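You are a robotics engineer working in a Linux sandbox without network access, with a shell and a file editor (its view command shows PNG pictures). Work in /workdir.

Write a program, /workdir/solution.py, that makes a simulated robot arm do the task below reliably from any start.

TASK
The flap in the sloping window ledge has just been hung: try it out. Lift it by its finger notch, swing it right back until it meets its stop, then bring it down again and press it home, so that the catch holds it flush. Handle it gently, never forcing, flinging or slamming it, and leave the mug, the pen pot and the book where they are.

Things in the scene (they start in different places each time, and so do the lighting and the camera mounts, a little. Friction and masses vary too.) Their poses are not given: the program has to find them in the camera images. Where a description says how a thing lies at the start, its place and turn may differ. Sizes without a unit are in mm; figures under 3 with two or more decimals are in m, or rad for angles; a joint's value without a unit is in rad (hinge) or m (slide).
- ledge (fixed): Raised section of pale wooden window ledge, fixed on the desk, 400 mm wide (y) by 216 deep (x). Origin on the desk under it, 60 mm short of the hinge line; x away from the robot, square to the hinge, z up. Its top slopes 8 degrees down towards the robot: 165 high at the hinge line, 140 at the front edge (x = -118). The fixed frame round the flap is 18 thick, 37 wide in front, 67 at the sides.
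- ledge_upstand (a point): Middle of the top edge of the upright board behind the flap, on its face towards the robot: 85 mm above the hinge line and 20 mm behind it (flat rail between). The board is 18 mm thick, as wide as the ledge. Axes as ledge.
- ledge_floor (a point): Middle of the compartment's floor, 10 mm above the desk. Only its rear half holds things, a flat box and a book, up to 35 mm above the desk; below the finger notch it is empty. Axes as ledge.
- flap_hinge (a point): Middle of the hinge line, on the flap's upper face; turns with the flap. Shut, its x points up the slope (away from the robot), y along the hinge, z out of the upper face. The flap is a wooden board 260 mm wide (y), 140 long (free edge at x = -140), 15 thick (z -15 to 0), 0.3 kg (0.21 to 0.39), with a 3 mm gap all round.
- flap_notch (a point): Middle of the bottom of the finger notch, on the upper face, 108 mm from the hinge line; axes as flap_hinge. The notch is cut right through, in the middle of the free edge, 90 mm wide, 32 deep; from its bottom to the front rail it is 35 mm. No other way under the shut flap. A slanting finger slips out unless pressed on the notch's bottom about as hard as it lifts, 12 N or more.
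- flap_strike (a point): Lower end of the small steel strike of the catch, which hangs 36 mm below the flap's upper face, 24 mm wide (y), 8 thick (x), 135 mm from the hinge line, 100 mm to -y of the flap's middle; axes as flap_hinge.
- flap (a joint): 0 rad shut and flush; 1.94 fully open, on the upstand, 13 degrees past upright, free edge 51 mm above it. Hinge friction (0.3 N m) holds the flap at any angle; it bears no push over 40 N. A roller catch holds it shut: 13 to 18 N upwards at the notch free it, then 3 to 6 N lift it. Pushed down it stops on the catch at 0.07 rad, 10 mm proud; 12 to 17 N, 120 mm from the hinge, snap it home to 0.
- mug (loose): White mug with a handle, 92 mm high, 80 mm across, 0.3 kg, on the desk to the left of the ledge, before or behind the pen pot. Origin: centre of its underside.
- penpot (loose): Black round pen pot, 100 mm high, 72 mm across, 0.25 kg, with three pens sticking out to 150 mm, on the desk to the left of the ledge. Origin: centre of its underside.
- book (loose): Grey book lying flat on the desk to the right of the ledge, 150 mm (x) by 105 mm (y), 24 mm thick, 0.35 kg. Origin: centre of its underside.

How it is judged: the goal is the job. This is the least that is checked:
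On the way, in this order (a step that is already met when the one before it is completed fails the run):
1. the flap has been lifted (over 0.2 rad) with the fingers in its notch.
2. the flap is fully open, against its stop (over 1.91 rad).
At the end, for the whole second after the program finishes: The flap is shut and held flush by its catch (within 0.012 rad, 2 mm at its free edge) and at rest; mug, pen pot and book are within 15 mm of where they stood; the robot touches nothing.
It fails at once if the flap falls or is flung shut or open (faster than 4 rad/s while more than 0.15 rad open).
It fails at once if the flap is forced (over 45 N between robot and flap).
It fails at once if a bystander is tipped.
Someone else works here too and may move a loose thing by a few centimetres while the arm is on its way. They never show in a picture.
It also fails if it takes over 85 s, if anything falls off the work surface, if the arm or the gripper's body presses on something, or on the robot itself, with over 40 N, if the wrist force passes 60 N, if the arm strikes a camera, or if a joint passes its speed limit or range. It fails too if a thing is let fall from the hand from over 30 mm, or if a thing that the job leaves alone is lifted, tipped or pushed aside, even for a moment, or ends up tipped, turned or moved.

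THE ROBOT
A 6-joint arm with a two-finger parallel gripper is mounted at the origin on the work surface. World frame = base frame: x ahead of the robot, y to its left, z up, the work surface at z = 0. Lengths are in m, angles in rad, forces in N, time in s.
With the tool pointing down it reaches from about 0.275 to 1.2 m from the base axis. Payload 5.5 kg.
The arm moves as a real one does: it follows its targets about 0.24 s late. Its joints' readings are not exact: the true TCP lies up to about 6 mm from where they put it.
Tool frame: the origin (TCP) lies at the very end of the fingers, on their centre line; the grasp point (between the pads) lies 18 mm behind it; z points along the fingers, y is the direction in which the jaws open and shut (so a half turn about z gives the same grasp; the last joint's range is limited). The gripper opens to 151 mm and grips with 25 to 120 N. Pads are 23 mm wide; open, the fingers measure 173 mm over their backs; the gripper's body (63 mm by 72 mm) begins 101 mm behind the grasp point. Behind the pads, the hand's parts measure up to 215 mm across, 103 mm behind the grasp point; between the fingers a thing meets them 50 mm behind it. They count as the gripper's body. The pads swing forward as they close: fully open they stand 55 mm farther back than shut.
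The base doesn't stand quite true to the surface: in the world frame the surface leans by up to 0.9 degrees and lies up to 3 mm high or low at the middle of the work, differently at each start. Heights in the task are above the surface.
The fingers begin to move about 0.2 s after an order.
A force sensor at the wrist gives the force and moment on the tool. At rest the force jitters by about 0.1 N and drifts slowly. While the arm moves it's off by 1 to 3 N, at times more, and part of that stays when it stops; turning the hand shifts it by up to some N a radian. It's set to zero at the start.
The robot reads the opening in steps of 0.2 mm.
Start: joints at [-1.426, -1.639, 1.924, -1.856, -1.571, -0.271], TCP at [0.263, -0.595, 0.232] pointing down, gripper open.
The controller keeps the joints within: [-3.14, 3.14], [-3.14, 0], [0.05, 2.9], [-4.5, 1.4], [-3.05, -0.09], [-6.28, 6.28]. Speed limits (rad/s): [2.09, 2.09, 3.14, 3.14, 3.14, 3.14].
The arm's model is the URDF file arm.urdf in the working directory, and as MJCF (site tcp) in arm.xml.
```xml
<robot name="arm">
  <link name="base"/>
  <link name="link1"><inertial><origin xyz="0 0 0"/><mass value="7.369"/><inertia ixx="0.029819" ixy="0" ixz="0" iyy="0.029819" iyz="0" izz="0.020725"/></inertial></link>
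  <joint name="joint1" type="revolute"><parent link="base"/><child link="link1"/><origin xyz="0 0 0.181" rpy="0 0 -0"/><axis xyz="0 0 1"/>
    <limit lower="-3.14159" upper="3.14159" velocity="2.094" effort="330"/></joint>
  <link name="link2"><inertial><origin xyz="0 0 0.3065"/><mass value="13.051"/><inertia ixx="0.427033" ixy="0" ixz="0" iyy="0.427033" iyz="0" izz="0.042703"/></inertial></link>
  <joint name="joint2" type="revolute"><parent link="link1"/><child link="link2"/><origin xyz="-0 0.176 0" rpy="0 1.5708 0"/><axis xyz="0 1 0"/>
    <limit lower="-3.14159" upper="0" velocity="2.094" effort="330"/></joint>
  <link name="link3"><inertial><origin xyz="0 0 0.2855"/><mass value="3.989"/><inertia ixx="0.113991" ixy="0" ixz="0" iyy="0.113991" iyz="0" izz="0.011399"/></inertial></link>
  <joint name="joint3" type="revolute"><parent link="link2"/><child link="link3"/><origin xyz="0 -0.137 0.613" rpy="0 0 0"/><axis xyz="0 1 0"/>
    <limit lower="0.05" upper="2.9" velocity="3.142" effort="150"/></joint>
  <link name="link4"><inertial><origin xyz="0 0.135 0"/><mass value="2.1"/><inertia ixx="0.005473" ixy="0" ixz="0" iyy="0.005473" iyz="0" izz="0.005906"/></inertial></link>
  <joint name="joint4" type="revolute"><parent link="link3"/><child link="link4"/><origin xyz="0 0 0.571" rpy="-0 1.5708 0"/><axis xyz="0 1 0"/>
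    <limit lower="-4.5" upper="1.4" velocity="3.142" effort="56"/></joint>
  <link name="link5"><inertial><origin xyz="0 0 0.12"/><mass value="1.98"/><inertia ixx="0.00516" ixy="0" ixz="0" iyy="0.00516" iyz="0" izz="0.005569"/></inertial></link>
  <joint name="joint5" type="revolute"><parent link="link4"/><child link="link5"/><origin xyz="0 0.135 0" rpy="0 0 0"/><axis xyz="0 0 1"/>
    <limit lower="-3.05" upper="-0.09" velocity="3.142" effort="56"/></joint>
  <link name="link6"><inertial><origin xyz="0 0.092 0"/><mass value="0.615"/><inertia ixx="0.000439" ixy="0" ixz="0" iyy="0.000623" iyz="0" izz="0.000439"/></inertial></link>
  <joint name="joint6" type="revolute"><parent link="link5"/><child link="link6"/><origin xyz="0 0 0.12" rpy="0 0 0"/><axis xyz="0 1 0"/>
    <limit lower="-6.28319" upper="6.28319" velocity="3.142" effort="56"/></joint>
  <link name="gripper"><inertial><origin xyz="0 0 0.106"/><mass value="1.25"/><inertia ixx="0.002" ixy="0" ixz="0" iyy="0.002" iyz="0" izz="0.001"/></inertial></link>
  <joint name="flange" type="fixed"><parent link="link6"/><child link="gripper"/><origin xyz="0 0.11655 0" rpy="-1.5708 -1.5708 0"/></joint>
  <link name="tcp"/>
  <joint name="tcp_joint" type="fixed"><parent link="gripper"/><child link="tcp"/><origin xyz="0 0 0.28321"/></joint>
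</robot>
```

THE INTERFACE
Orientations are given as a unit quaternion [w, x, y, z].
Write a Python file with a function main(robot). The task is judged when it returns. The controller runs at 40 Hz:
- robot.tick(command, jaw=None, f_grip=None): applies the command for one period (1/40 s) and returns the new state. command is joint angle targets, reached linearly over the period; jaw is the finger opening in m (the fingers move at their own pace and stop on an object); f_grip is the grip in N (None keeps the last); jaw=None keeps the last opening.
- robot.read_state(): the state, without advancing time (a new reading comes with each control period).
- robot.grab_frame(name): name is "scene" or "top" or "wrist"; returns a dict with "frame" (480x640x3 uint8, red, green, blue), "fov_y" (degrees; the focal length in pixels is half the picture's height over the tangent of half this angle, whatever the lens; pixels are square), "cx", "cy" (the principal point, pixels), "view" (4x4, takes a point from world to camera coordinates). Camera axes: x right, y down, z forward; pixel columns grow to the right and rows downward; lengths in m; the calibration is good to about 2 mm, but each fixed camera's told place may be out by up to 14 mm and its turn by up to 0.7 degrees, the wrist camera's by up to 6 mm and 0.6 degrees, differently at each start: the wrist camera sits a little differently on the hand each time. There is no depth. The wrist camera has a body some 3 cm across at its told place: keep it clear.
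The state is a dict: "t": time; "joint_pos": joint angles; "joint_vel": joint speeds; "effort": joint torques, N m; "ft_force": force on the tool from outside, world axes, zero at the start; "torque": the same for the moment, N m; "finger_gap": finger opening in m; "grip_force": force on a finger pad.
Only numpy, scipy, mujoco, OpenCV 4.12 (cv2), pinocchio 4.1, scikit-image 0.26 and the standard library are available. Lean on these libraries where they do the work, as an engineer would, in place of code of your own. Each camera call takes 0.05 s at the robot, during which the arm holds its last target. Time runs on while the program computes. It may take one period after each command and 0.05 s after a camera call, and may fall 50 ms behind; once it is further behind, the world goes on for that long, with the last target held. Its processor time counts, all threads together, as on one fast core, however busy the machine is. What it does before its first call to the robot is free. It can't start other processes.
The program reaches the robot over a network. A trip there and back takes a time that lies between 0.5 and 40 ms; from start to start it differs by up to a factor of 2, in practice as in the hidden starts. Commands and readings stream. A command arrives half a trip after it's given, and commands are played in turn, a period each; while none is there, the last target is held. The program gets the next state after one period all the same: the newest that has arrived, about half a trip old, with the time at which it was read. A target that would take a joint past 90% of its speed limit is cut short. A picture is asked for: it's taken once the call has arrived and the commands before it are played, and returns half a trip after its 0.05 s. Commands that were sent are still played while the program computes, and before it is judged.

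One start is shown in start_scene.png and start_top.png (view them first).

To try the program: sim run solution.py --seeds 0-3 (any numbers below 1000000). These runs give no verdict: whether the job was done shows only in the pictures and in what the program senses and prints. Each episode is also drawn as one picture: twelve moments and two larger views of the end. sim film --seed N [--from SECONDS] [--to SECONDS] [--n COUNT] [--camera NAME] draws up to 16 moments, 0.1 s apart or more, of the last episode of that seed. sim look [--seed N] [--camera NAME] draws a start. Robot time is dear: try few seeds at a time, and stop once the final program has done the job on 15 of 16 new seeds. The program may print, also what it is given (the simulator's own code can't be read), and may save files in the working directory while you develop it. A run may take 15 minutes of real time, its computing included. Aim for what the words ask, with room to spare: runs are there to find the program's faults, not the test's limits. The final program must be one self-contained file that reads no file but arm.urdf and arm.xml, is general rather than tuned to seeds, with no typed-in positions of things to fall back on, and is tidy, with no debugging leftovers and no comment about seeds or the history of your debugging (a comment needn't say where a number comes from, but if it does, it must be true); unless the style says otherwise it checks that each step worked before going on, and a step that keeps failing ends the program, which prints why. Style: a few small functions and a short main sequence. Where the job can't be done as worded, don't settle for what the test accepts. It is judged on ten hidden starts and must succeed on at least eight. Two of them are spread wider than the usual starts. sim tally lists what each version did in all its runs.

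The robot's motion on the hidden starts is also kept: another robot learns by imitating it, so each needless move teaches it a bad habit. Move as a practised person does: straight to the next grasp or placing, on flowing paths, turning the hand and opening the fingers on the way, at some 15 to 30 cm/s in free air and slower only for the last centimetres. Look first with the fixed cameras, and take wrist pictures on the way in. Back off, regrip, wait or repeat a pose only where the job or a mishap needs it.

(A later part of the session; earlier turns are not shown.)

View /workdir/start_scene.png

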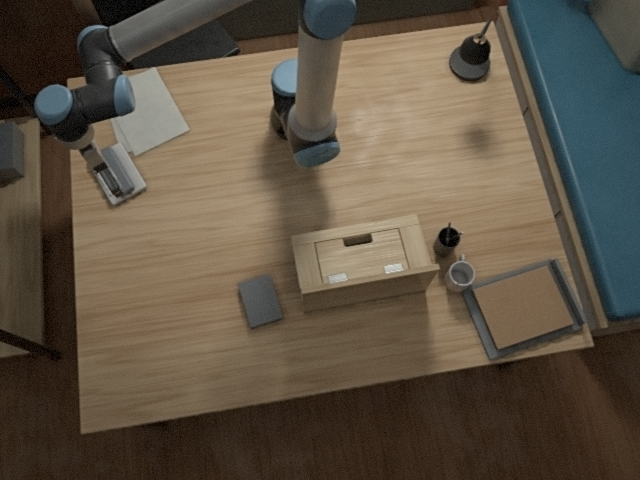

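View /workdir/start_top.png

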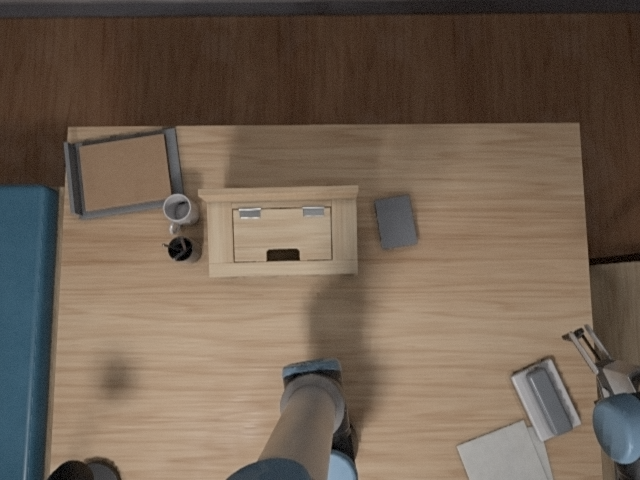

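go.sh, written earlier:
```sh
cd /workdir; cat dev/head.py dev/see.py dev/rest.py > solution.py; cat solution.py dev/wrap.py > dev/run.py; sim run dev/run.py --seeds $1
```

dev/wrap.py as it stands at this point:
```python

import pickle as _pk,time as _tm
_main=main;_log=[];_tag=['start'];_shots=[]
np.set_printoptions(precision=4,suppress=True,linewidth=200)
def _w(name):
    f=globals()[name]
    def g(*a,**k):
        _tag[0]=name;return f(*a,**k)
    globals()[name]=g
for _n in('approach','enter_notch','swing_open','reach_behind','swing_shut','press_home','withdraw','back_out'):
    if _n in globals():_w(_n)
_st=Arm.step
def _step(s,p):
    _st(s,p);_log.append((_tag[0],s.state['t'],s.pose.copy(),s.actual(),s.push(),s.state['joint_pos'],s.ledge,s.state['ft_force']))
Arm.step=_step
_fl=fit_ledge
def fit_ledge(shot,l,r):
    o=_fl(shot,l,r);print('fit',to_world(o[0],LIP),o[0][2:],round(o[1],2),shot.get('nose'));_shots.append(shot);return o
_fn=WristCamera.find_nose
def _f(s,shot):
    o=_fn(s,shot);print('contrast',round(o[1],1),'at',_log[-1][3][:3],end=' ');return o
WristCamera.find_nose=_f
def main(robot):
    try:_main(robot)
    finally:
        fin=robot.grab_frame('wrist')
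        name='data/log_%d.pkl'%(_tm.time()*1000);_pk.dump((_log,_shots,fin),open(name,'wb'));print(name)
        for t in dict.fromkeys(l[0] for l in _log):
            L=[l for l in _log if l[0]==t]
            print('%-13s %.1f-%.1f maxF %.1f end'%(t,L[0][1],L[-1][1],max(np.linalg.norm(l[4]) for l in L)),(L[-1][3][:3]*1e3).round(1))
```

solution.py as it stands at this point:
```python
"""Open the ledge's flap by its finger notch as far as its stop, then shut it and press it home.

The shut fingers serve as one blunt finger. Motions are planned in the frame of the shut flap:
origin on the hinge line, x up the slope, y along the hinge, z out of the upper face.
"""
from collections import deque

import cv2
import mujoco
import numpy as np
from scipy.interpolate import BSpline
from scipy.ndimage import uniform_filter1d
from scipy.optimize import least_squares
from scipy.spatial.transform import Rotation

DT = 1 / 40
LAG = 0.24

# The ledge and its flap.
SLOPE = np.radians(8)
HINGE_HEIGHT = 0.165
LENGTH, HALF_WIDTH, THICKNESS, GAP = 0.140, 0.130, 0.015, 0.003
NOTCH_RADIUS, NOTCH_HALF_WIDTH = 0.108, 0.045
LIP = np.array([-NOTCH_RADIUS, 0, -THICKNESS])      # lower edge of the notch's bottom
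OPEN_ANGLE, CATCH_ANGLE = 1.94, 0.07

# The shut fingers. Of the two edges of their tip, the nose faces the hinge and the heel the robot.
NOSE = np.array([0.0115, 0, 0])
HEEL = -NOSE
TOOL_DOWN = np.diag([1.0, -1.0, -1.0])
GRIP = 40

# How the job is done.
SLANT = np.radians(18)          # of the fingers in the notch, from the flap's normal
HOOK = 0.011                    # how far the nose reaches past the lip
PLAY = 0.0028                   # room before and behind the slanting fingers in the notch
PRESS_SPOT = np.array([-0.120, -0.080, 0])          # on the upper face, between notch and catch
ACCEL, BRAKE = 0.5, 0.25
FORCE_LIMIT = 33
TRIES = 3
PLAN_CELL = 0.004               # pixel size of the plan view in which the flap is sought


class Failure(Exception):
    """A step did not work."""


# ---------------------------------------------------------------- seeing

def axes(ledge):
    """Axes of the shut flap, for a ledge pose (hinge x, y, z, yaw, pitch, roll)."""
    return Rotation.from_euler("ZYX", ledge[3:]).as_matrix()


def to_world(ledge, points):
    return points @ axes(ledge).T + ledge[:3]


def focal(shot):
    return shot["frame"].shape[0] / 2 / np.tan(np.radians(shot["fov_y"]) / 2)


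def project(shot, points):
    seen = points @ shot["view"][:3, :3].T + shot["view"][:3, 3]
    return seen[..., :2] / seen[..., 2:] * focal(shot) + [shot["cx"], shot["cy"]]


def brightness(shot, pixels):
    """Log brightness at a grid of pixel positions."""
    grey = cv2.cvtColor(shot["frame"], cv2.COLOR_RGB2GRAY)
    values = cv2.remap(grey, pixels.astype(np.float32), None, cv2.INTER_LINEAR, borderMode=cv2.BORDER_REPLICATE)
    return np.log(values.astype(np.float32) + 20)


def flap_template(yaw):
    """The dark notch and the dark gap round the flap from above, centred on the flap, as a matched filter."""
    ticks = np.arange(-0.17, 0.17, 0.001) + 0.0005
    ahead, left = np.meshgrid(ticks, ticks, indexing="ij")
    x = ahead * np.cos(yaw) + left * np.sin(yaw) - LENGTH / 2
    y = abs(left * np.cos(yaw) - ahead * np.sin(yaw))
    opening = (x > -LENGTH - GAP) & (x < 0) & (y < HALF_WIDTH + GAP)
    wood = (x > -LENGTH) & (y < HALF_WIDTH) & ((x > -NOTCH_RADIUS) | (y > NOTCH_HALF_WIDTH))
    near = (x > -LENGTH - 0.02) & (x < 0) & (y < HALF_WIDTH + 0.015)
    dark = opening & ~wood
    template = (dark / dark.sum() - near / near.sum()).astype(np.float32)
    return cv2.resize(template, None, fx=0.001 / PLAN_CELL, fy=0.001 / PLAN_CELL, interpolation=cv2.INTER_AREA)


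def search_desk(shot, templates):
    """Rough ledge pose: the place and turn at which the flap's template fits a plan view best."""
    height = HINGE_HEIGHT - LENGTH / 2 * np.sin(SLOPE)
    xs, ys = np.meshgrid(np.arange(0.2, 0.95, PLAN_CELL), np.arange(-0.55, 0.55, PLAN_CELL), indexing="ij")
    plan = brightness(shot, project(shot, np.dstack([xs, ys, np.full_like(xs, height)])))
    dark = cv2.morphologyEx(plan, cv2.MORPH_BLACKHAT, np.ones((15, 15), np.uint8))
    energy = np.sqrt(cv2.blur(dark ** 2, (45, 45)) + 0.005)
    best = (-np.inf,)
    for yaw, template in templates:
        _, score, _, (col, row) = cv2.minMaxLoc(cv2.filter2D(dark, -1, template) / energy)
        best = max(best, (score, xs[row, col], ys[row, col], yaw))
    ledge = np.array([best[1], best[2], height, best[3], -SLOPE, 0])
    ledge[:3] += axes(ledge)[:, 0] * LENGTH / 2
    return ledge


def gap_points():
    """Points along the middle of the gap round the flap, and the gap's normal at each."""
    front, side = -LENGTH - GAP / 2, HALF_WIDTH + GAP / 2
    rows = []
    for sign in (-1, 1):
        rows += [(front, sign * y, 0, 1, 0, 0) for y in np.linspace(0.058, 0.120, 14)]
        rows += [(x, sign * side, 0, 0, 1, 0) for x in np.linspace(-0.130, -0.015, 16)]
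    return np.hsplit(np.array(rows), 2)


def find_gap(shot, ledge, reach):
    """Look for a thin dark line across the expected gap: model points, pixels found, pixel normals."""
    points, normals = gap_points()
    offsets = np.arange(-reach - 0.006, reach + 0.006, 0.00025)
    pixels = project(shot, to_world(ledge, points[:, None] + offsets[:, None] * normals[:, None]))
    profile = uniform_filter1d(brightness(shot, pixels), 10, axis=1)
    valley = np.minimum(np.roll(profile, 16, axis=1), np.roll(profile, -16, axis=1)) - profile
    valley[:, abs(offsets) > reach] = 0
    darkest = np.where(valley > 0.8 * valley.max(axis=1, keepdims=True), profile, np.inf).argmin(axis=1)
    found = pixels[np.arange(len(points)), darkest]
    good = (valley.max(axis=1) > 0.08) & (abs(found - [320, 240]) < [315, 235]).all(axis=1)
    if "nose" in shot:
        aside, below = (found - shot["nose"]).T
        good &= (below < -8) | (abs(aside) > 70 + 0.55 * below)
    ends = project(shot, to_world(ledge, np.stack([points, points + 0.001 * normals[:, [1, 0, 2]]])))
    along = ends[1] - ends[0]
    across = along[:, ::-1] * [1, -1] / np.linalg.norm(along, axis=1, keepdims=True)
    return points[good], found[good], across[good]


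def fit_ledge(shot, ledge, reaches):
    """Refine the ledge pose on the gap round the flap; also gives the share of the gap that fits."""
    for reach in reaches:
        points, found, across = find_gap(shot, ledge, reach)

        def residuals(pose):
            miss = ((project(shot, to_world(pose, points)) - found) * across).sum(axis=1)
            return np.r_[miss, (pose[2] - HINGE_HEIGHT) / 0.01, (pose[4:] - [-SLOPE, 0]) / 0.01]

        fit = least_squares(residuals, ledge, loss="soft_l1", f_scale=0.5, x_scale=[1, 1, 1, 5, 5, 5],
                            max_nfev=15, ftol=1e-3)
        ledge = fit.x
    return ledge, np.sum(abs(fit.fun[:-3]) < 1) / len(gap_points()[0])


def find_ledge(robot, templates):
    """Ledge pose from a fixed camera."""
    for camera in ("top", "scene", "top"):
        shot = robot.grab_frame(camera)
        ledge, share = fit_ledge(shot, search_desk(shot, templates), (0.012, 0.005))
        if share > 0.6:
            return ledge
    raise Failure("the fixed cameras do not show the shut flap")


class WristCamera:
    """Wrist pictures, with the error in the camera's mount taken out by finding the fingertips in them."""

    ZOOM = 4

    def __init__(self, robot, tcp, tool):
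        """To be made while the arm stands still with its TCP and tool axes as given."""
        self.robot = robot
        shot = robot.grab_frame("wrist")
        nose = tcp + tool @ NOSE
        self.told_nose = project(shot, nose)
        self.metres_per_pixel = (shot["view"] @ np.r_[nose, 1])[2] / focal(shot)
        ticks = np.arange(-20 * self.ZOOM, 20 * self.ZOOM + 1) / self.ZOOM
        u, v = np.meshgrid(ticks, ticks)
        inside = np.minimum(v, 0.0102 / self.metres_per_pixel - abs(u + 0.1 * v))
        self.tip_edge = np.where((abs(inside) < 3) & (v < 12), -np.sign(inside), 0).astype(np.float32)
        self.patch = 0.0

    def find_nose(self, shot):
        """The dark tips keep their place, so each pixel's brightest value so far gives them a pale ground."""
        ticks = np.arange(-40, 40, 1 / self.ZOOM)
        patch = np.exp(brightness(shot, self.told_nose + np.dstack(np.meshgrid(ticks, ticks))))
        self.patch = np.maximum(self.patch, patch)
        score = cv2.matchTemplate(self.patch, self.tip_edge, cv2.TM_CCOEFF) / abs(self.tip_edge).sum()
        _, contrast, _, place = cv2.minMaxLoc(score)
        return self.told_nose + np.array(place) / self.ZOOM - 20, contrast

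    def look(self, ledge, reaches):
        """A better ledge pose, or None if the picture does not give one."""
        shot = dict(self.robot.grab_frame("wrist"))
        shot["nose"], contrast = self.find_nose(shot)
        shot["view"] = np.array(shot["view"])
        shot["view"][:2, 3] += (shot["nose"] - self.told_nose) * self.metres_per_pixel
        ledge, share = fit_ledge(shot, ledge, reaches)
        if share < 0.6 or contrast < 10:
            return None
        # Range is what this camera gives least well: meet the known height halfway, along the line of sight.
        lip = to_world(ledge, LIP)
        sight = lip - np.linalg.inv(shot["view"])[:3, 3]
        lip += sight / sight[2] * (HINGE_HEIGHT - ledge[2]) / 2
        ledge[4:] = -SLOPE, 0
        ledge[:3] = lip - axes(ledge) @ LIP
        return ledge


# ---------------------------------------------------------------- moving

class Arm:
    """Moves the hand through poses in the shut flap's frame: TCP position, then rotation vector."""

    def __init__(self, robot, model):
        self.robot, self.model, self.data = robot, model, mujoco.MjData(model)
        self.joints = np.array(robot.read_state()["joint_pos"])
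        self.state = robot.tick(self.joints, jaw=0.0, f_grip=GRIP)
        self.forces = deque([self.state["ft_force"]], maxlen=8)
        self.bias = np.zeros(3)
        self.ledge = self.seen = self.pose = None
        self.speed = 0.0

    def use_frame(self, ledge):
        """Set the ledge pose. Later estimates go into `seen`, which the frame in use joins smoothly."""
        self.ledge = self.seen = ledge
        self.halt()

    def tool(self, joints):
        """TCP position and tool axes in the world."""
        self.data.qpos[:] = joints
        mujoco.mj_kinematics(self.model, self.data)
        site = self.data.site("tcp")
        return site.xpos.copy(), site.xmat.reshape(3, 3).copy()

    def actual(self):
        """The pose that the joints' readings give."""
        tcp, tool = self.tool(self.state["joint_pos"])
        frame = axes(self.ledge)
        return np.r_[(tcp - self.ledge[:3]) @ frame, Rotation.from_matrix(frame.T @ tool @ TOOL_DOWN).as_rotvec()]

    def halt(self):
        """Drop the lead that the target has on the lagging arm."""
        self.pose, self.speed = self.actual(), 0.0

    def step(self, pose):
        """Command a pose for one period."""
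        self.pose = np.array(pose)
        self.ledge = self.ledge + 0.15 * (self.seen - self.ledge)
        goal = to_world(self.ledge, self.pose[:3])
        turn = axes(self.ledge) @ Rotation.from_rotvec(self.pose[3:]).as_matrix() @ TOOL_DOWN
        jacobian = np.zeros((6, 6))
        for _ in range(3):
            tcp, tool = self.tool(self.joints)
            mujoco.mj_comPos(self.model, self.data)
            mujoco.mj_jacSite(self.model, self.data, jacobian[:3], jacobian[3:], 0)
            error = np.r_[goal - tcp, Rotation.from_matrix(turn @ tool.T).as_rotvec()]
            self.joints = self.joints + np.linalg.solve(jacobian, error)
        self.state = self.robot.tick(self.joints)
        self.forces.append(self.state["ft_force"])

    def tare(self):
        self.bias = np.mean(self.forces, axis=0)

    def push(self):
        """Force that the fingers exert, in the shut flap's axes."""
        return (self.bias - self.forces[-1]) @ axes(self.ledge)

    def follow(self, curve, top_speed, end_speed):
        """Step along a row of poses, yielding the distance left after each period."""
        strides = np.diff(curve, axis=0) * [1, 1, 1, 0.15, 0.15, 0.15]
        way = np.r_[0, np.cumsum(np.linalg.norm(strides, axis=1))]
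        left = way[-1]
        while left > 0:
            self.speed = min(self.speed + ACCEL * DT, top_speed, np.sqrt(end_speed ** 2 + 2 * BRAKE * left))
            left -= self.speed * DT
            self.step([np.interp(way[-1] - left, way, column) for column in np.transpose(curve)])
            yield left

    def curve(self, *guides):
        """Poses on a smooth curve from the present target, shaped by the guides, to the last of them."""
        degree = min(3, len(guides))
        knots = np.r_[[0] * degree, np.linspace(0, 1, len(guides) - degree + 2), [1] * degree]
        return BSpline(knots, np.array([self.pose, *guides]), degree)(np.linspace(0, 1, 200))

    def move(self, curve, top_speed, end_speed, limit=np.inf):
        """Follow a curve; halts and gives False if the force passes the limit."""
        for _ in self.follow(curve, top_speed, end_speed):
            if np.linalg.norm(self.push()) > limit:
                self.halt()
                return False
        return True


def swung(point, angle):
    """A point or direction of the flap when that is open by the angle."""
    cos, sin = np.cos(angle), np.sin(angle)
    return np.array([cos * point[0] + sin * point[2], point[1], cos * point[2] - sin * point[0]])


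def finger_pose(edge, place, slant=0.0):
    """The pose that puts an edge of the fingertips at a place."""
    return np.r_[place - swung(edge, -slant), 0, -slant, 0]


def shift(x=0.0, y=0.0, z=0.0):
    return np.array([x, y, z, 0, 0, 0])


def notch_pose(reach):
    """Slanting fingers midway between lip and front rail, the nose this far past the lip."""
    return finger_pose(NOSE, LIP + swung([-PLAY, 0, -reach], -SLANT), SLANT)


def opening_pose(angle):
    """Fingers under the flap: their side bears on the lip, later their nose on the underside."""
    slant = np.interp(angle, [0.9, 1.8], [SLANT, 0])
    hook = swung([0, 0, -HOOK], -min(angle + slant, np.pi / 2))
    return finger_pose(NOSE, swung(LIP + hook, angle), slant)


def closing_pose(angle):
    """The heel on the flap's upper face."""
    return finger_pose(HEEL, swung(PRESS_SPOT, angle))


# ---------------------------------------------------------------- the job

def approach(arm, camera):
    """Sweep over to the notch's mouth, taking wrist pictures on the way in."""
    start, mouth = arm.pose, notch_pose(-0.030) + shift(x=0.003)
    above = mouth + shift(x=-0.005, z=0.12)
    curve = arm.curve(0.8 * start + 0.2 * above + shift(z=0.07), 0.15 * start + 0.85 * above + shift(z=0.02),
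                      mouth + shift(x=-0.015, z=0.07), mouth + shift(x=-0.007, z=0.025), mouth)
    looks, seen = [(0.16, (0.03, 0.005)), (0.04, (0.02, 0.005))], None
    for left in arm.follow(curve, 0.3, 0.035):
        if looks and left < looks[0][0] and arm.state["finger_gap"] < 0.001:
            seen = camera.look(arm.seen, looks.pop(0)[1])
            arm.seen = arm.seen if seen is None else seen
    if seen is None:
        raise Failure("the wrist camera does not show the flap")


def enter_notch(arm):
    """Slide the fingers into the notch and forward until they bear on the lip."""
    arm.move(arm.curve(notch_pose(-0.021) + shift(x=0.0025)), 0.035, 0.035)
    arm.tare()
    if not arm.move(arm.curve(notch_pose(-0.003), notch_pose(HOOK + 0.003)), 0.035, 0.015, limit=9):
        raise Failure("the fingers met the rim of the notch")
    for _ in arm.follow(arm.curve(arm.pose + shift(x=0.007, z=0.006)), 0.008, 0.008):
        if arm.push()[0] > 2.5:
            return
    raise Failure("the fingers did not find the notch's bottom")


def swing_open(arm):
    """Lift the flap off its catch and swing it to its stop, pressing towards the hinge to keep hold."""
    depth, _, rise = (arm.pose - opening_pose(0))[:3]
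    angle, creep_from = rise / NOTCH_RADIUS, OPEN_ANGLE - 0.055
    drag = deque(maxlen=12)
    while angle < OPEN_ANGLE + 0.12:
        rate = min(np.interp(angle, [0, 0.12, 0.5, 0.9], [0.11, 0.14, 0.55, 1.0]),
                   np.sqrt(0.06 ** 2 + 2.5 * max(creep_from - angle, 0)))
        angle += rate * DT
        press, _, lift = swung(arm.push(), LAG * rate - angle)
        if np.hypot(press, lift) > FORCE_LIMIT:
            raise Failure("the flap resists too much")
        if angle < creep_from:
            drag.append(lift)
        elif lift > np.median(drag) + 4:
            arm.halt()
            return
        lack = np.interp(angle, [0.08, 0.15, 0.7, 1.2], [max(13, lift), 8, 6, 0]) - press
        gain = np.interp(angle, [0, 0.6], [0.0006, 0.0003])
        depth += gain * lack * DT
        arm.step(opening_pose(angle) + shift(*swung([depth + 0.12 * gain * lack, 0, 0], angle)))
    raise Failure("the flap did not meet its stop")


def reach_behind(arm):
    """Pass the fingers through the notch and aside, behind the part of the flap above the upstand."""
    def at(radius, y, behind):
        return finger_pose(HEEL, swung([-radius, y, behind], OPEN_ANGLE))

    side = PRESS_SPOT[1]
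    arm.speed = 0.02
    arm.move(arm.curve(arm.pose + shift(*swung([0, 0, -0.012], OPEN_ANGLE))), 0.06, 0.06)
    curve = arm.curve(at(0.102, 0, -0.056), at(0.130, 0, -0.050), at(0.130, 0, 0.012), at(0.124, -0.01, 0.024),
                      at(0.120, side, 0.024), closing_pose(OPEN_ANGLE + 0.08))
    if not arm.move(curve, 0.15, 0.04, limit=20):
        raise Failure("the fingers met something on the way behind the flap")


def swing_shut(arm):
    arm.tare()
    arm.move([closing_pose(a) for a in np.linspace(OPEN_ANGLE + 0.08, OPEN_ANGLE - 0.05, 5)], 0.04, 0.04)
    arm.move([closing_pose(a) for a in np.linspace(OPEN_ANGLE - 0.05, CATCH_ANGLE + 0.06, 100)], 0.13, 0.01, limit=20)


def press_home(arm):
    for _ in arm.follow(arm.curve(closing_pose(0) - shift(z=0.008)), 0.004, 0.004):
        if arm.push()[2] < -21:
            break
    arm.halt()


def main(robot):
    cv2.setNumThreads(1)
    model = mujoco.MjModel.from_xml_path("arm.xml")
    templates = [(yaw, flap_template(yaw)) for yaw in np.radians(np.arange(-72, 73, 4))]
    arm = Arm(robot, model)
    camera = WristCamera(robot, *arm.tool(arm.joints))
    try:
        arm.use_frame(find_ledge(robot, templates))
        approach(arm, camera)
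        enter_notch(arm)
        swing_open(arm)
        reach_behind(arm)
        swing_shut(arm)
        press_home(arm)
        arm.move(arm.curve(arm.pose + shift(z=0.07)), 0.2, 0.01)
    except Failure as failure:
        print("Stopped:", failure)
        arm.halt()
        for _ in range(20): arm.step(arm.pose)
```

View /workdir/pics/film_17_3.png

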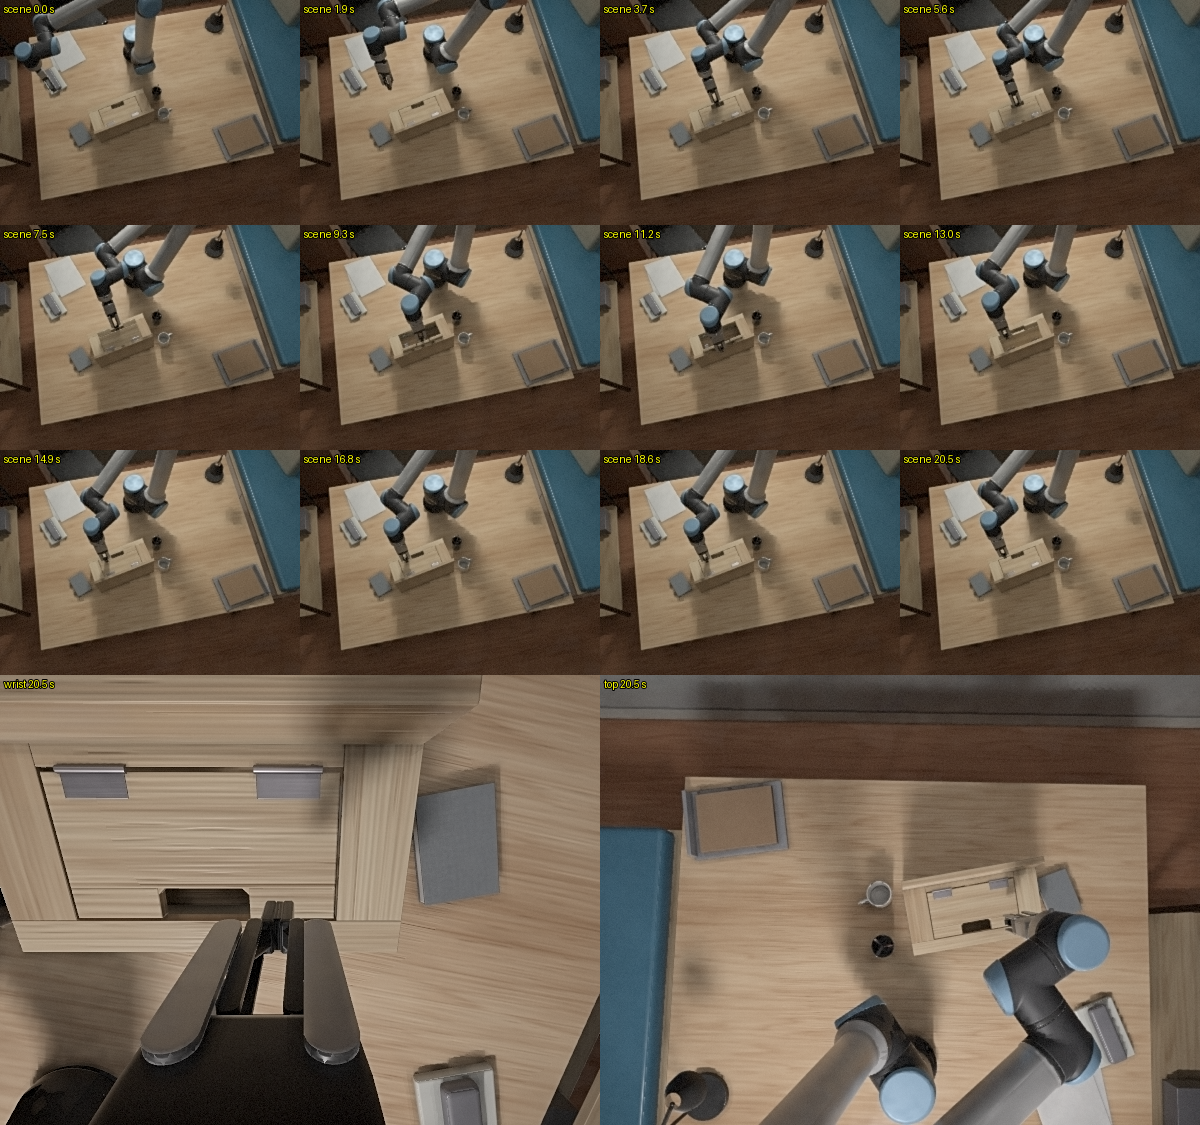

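```bash
cd /workdir; python - <<'E'
s=open('dev/rest.py').read()
a=s.index('# ---------------------------------------------------------------- the job')
s=s[:a]+'''# ---------------------------------------------------------------- the job

def approach(arm, camera):
    """Sweep over to the notch's mouth, taking wrist pictures on the way in."""
    start, mouth = arm.pose, mouth_pose()
    above = mouth + shift(x=-0.005, z=0.12)
    curve = arm.curve(0.8 * start + 0.2 * above + shift(z=0.07), 0.15 * start + 0.85 * above + shift(z=0.02),
                      mouth + shift(x=-0.015, z=0.07), mouth + shift(x=-0.007, z=0.025), mouth)
    pictures_at = [0.16, 0.04]
    for left in arm.follow(curve, 0.3, 0.035):
        if pictures_at and left < pictures_at[0] and arm.state["finger_gap"] < 0.001:
            pictures_at.pop(0)
            arm.seen = camera.look(arm.seen)


def enter_notch(arm, camera):
    """Slide the fingers into the notch and forward until they bear on the lip."""
    if not camera.sure:
        raise Mishap("the wrist camera does not show the flap and the fingertips")
    arm.move(arm.curve(notch_pose(-0.021) + shift(x=0.0025)), 0.035, 0.035)
    arm.tare()
    if not arm.move(arm.curve(notch_pose(-0.003), notch_pose(HOOK + 0.003)), 0.035, 0.015, limit=8):
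        raise Mishap("the fingers met the rim of the notch")
    for _ in arm.follow(arm.curve(arm.pose + shift(x=0.008, z=0.006)), 0.008, 0.008):
        if arm.push()[0] > 2.5:
            return
    raise Mishap("the fingers did not find the notch's bottom")


def swing_open(arm):
    """Lift the flap off its catch and swing it to its stop, pressing towards the hinge to keep hold."""
    offset = (arm.pose - opening_pose(0))[:3]
    angle, offset[2] = offset[2] / NOTCH_RADIUS, 0
    creep_from = OPEN_ANGLE - 0.055
    recent = deque(maxlen=12)
    while angle < OPEN_ANGLE + 0.1:
        rate = min(np.interp(angle, [0, 0.12, 0.5, 0.9], [0.11, 0.16, 0.55, 1.0]),
                   np.sqrt(0.06 ** 2 + 2.5 * max(creep_from - angle, 0)))
        angle += rate * DT
        press, aside, lift = force = swung(arm.push(), LAG * rate - angle)
        if np.linalg.norm(force) > FORCE_LIMIT:
            raise (Mishap if angle < 0.15 else Failure)("the flap resists too much")
        if 0.15 < angle < 0.5 and np.linalg.norm(recent, axis=1).mean() < 3:
            raise Mishap("the fingers slipped out of the notch")
        if angle < creep_from:
            recent.append(force)
        elif lift > np.median(recent, axis=0)[2] + 4:
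            return
        # A PI loop holds the press, which is needed less as the flap comes to lie on the fingers.
        wanted = np.interp(angle, [0.08, 0.15, 0.7, 1.2], [max(13, lift), 8, 6, 0])
        drift = np.interp(angle, [0, 0.6], [0.0006, 0.0003]) * np.array([wanted - press, -aside / 2, 0])
        offset += drift * DT
        arm.step(opening_pose(angle) + shift(*swung(offset + 0.12 * drift, angle)))
    raise Failure("the flap did not meet its stop")


def back_out(arm, camera):
    """After a mishap at the notch: draw the fingers out of it and look again."""
    arm.halt()
    clear = mouth_pose() + shift(x=-0.010, z=0.030)
    clear[2] = max(clear[2], arm.pose[2])
    arm.move(arm.curve(arm.pose + shift(x=-0.004, z=0.004), clear), 0.06, 0.01)
    arm.settle()
    arm.seen = camera.look(arm.seen)
    arm.settle()


def reach_behind(arm):
    """Leave the open flap, pass through its notch and go aside, behind its part above the upstand."""
    def at(radius, y, behind):
        return finger_pose(HEEL, swung([-radius, y, behind], OPEN_ANGLE))

    arm.halt()
    arm.speed = 0.03
    arm.move(arm.curve(arm.pose + shift(*swung([-0.002, 0, -0.008], OPEN_ANGLE))), 0.06, 0.06)
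    curve = arm.curve(at(0.106, 0, -0.054), at(0.132, 0, -0.050), at(0.132, 0, 0.010), at(0.124, -0.01, 0.022),
                      at(0.120, PRESS_SPOT[1], 0.022), closing_pose(OPEN_ANGLE + 0.08))
    if not arm.move(curve, 0.15, 0.04, limit=20):
        raise Failure("the fingers met something on the way behind the flap")


def swing_shut(arm):
    """Draw the flap off its stop and lower it to just above its catch."""
    arm.tare()
    for first, last, top_speed, end_speed in ((OPEN_ANGLE + 0.08, OPEN_ANGLE - 0.05, 0.04, 0.04),
                                              (OPEN_ANGLE - 0.05, CATCH_ANGLE + 0.04, 0.13, 0.02)):
        if not arm.move([closing_pose(a) for a in np.linspace(first, last, 50)], top_speed, end_speed, limit=20):
            raise Failure("the flap jams on its way down")


def press_home(arm):
    """Press through the catch: the force rises, falls as the catch gives, and rises again on the seat."""
    peak, snapped = 0.0, False
    while arm.pose[2] > -0.009:
        arm.step(arm.pose - shift(z=np.interp(arm.pose[2], [0.003, 0.010], [0.004, 0.018]) * DT))
        force = -arm.push()[2]
        if not snapped:
            peak = max(peak, force)
            snapped = peak > 7 and force < peak / 2
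        elif force > peak / 2 + 3:
            return
        if force > 23:
            if arm.actual()[2] < 0.003:     # on the seat already, well below the catch
                return
            break
    raise Mishap("the flap did not snap home")


def lift_hand(arm, height):
    arm.halt()
    arm.speed = 0.02
    arm.move(arm.curve(arm.pose + shift(z=height)), 0.2, 0.01)


def persist(step, recover):
    """Do a step; after a mishap, recover and try it again, a few times at most."""
    for tries_left in reversed(range(TRIES)):
        try:
            return step()
        except Mishap as mishap:
            if not tries_left:
                raise
            print("Trying again:", mishap)
            recover()


def main(robot):
    cv2.setNumThreads(1)
    model = mujoco.MjModel.from_xml_path("arm.xml")
    templates = [(yaw, flap_template(yaw)) for yaw in np.radians(np.arange(-72, 73, 4))]
    arm = Arm(robot, model)
    camera = WristCamera(robot, *arm.tool(arm.joints))

    def open_flap():
        enter_notch(arm, camera)
        swing_open(arm)

    try:
        arm.use_frame(find_ledge(robot, templates))
        approach(arm, camera)
        persist(open_flap, recover=lambda: back_out(arm, camera))
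        reach_behind(arm)
        swing_shut(arm)
        persist(lambda: press_home(arm), recover=lambda: lift_hand(arm, 0.015))
        lift_hand(arm, 0.07)
        print("The flap went to its stop and is home again.")
    except Failure as failure:
        print("Stopped:", failure)
        if arm.ledge is not None:
            arm.halt()
            arm.settle()
'''
s=s.replace('''def opening_pose''','''def mouth_pose():
    """Just above the notch, with equal room before and behind the fingertips."""
    return notch_pose(-0.030) + shift(x=0.003)


def opening_pose''')
s=s.replace('''    def tare(self):
''','''    def settle(self):
        for _ in range(20):
            self.step(self.pose)

    def tare(self):
''')
s=s.replace('''        self.patch = 0.0
''','''        self.patch = 0.0
        self.sure = False       # whether the latest picture gave the ledge pose
''')
s=s.replace('''    def look(self, ledge, reaches):
        """A better ledge pose, or None if the picture does not give one."""''','''    def look(self, guess):
        """The ledge pose from a new picture, or the guess if the picture does not give it."""''')
s=s.replace('''fit_ledge(shot, ledge, reaches)
        if share < 0.6 or contrast < 10:
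            return None''','''fit_ledge(shot, guess, (0.03, 0.005))
        self.sure = share > 0.6 and contrast > 10
        if not self.sure:
            return guess''')
s=s.replace('''if not arm.move(arm.curve(notch_pose(-0.003)''','''if not arm.move(arm.curve(notch_pose(-0.003)''')
open('dev/rest.py','w').write(s)
s=open('dev/head.py').read()
s=s.replace('''    """A step did not work."""
''','''    """A step did not work."""


class Mishap(Failure):
    """A step did not work, but may be tried again."""
''')
open('dev/head.py','w').write(s)
s=open('dev/wrap.py').read()
s=s.replace("'withdraw'","'lift_hand'")
open('dev/wrap.py','w').write(s)
E
cat dev/head.py dev/see.py dev/rest.py > solution.py
cat > dev/sweep.py <<'E'
import sys;sys.path.insert(0,'.')
from solution import *
np.set_printoptions(precision=2,suppress=True,linewidth=200)
model=mujoco.MjModel.from_xml_path('arm.xml')
class R:
    def __init__(s): s.q=[np.array([-1.426,-1.639,1.924,-1.856,-1.571,-0.271])]
    def read_state(s): return dict(joint_pos=s.q[-1],ft_force=np.zeros(3),finger_gap=0)
    def tick(s,q,**k): s.q.append(q.copy());return s.read_state()
class C:
    def look(s,g): return g
for x in(.38,.40,.42,.45,.62):
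  worst=[]
  for y in(-.3,-.2,-.1,0,.1,.25):
    for yaw in(-1,-.6,-.3,0,.3,.6,1):
        r=R();a=Arm(r,model);L=np.array([x,y,.135,yaw,-SLOPE,0]);L[:3]-=axes(L)@LIP;a.use_frame(L)
        approach(a,C());n=len(r.q);a.move(a.curve(notch_pose(.014)),.035,.02);a.move([opening_pose(t) for t in np.linspace(0,1.94,50)],.1,.01);reach_behind(a);swing_shut(a);lift_hand(a,.07)
        q=np.array(r.q);v=(abs(np.diff(q,axis=0))*40/[2.09,2.09,3.14,3.14,3.14,3.14]).max()
        # clearance of the TCP from the ledge's solid while outside the flap's width
        P=np.array([(a.tool(k)[0]-L[:3])@axes(L) for k in q[:n]])
        up=np.linalg.norm(np.maximum(abs(P-[.04,0,-.05])-[.02,.2,.135],0),axis=1).min()
        m=(abs(P[:,1])>.03)&(abs(P[:,1])<.25)&(P[:,0]>-.23);top=P[m,2].min() if m.any() else 1
        worst.append((v,q[:,1].min(),q[:,2].max(),q[:,4].max(),up,top,y,yaw))
  w=np.array(worst);print(x,'speed',w[w[:,0].argmax()],'q2',w[:,1].min().round(2),'q3',w[:,2].max().round(2),'q5',w[:,3].max().round(2),'clear',w[:,4].min().round(3),w[:,5].min().round(3),'n bad',(w[:,0]>.85).sum())
E
python dev/sweep.py; sh dev/go.sh 4-7
```

```text
0.38 speed [330.3   -3.01   2.44  -1.05   0.11   0.1    0.1    0.3 ] q2 -33.57 q3 8.24 q5 20.37 clear 0.01 -0.433 n bad 8
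0.4 speed [ 0.86 -2.7   2.64 -1.34  0.15  0.09  0.25  0.  ] q2 -2.87 q3 2.73 q5 -1.12 clear 0.026 0.086 n bad 1
0.42 speed [ 0.76 -2.59  2.55 -1.43  0.13  0.09  0.25 -0.3 ] q2 -2.75 q3 2.71 q5 -1.12 clear 0.026 0.087 n bad 0
0.45 speed [ 0.67 -2.53  2.52 -1.44  0.14  0.09  0.25 -0.3 ] q2 -2.62 q3 2.69 q5 -1.12 clear 0.027 0.086 n bad 0
0.62 speed [ 0.44 -2.22  2.26 -1.52  0.11  0.09  0.25 -0.6 ] q2 -2.26 q3 2.49 q5 -1.12 clear 0.031 0.087 n bad 0
seed 4: ran (17.19 s, 0.23 s of it while the program computed)
  peaks (forces smoothed over 0.04 s; joint_speed as a share of its limit): {'wrist_N': 23.1, 'joint_speed': 0.28}
  printed:
    fit [0.5834 0.0392 0.1245] [ 0.1545  0.1863 -0.1401  0.0001] 1.0 None
    contrast 23.8 at [-0.2167 -0.1204  0.143 ] fit [0.5927 0.0393 0.1358] [ 0.1654  0.2086 -0.1366 -0.001 ] 1.0 [294.658 241.817]
    contrast 26.0 at [-0.152  -0.0183  0.0791] fit [0.5945 0.0391 0.1362] [ 0.1657  0.208  -0.1366  0.0001] 0.93 [294.658 242.067]
    The flap went to its stop and is home again.
    data/log_1799217640606.pkl
    approach      0.4-3.9 maxF 3.4 end [-132.5   -0.6   24.4]
    enter_notch   3.9-5.2 maxF 8.6 end [-118.9   -0.   -27.3]
    swing_open    5.2-10.5 maxF 21.3 end [ 8.8  0.5 96.6]
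    reach_behind  10.5-12.0 maxF 13.1 end [ 71.6 -66.3 106.3]
    swing_shut    12.0-14.3 maxF 4.8 end [-104.8  -80.1   25.9]
    press_home    14.3-15.0 maxF 11.9 end [-107.7  -80.     5.7]
    lift_hand     15.1-15.8 maxF 26.4 end [-107.5  -80.2   63.6]
seed 5: ran (18.09 s, 0.13 s of it while the program computed)
  peaks (forces smoothed over 0.04 s; joint_speed as a share of its limit): {'wrist_N': 19.91, 'joint_speed': 0.31}
  printed:
    fit [0.4855 0.0288 0.1282] [ 0.1582  0.0555 -0.1401  0.0003] 0.98 None
    contrast 17.9 at [-0.1816 -0.1351  0.1387] fit [0.5006 0.0226 0.1375] [ 0.1677  0.0664 -0.1423  0.0004] 1.0 [293.1697 255.5343]
    contrast 16.7 at [-0.147  -0.0191  0.0781] fit [0.4896 0.0293 0.1369] [ 0.1671  0.0677 -0.1431  0.0003] 0.87 [296.9197 238.0343]
    The flap went to its stop and is home again.
    data/log_1799217639600.pkl
    approach      0.3-3.6 maxF 3.3 end [-128.7   -2.7   23.2]
    enter_notch   3.7-5.5 maxF 2.6 end [-115.2    0.   -31.1]
    swing_open    5.5-10.5 maxF 20.3 end [ 7.5 -0.5 94.8]
    reach_behind  10.5-12.0 maxF 15.3 end [ 71.3 -67.4 106.3]
    swing_shut    12.1-14.3 maxF 4.1 end [-104.7  -80.1   26. ]
    press_home    14.3-15.9 maxF 12.4 end [-107.7  -80.1    1.3]
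    lift_hand     16.0-16.7 maxF 17.7 end [-107.4  -80.2   59.2]
seed 6: ran (18.39 s, 0.11 s of it while the program computed)
  peaks (forces smoothed over 0.04 s; joint_speed as a share of its limit): {'wrist_N': 19.33, 'joint_speed': 0.39}
  printed:
    fit [0.5287 0.0033 0.1407] [ 0.1706 -0.3139 -0.1394 -0.0003] 1.0 None
    contrast 32.9 at [-0.1408 -0.1546  0.1316] fit [0.5335 0.0096 0.1449] [ 0.1746 -0.3119 -0.1376  0.0012] 0.82 [296.6616 246.8118]
    contrast 30.5 at [-0.139  -0.026   0.0818] fit [0.5345 0.0102 0.1445] [ 0.1742 -0.3113 -0.1377  0.0003] 0.88 [296.4116 247.0618]
    The flap went to its stop and is home again.
    data/log_1799217641086.pkl
    approach      0.3-3.6 maxF 2.6 end [-131.9   -0.7   25.6]
    enter_notch   3.6-5.5 maxF 3.2 end [-115.1    0.   -31.1]
    swing_open    5.5-10.8 maxF 19.4 end [ 9.5 -0.4 94. ]
    reach_behind  10.8-12.4 maxF 13.7 end [ 71.3 -67.2 106.3]
    swing_shut    12.4-14.6 maxF 4.4 end [-104.6  -80.    26. ]
    press_home    14.7-16.2 maxF 13.0 end [-107.7  -80.     1.3]
    lift_hand     16.3-17.0 maxF 18.5 end [-107.4  -80.1   59.3]
seed 7: ran (18.56 s, 0.17 s of it while the program computed)
  peaks (forces smoothed over 0.04 s; joint_speed as a share of its limit): {'wrist_N': 18.81, 'joint_speed': 0.42}
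  printed:
    fit [0.5858 0.0173 0.1376] [ 0.1674 -0.6989 -0.1394  0.0003] 0.98 None
    contrast 31.1 at [-0.0935 -0.149   0.1239] fit [0.5874 0.0216 0.1428] [ 0.1724 -0.694  -0.1367  0.0012] 0.67 [292.4218 246.3193]
    contrast 29.5 at [-0.1313 -0.0233  0.0783] fit [0.5897 0.0224 0.1407] [ 0.1703 -0.6928 -0.1372  0.0004] 0.87 [292.1718 246.3193]
    The flap went to its stop and is home again.
    data/log_1799217639968.pkl
    approach      0.3-3.8 maxF 3.1 end [-131.6   -0.9   24.1]
    enter_notch   3.8-5.8 maxF 3.2 end [-114.5   -0.   -30.7]
    swing_open    5.8-11.0 maxF 19.2 end [ 8.9 -1.7 94.5]
    reach_behind  11.0-12.5 maxF 14.7 end [ 71.3 -67.4 106.4]
    swing_shut    12.5-14.8 maxF 4.4 end [-104.7  -79.9   26. ]
    press_home    14.8-16.4 maxF 11.9 end [-107.7  -79.9    1.3]
    lift_hand     16.4-17.2 maxF 16.8 end [-107.4  -79.8   59.2]
seed 4 drawn, picture: /workdir/pics/film_21_4.png
seed 5 drawn, picture: /workdir/pics/film_21_5.png
seed 6 drawn, picture: /workdir/pics/film_21_6.png
seed 7 drawn, picture: /workdir/pics/film_21_7.png
4 run
```

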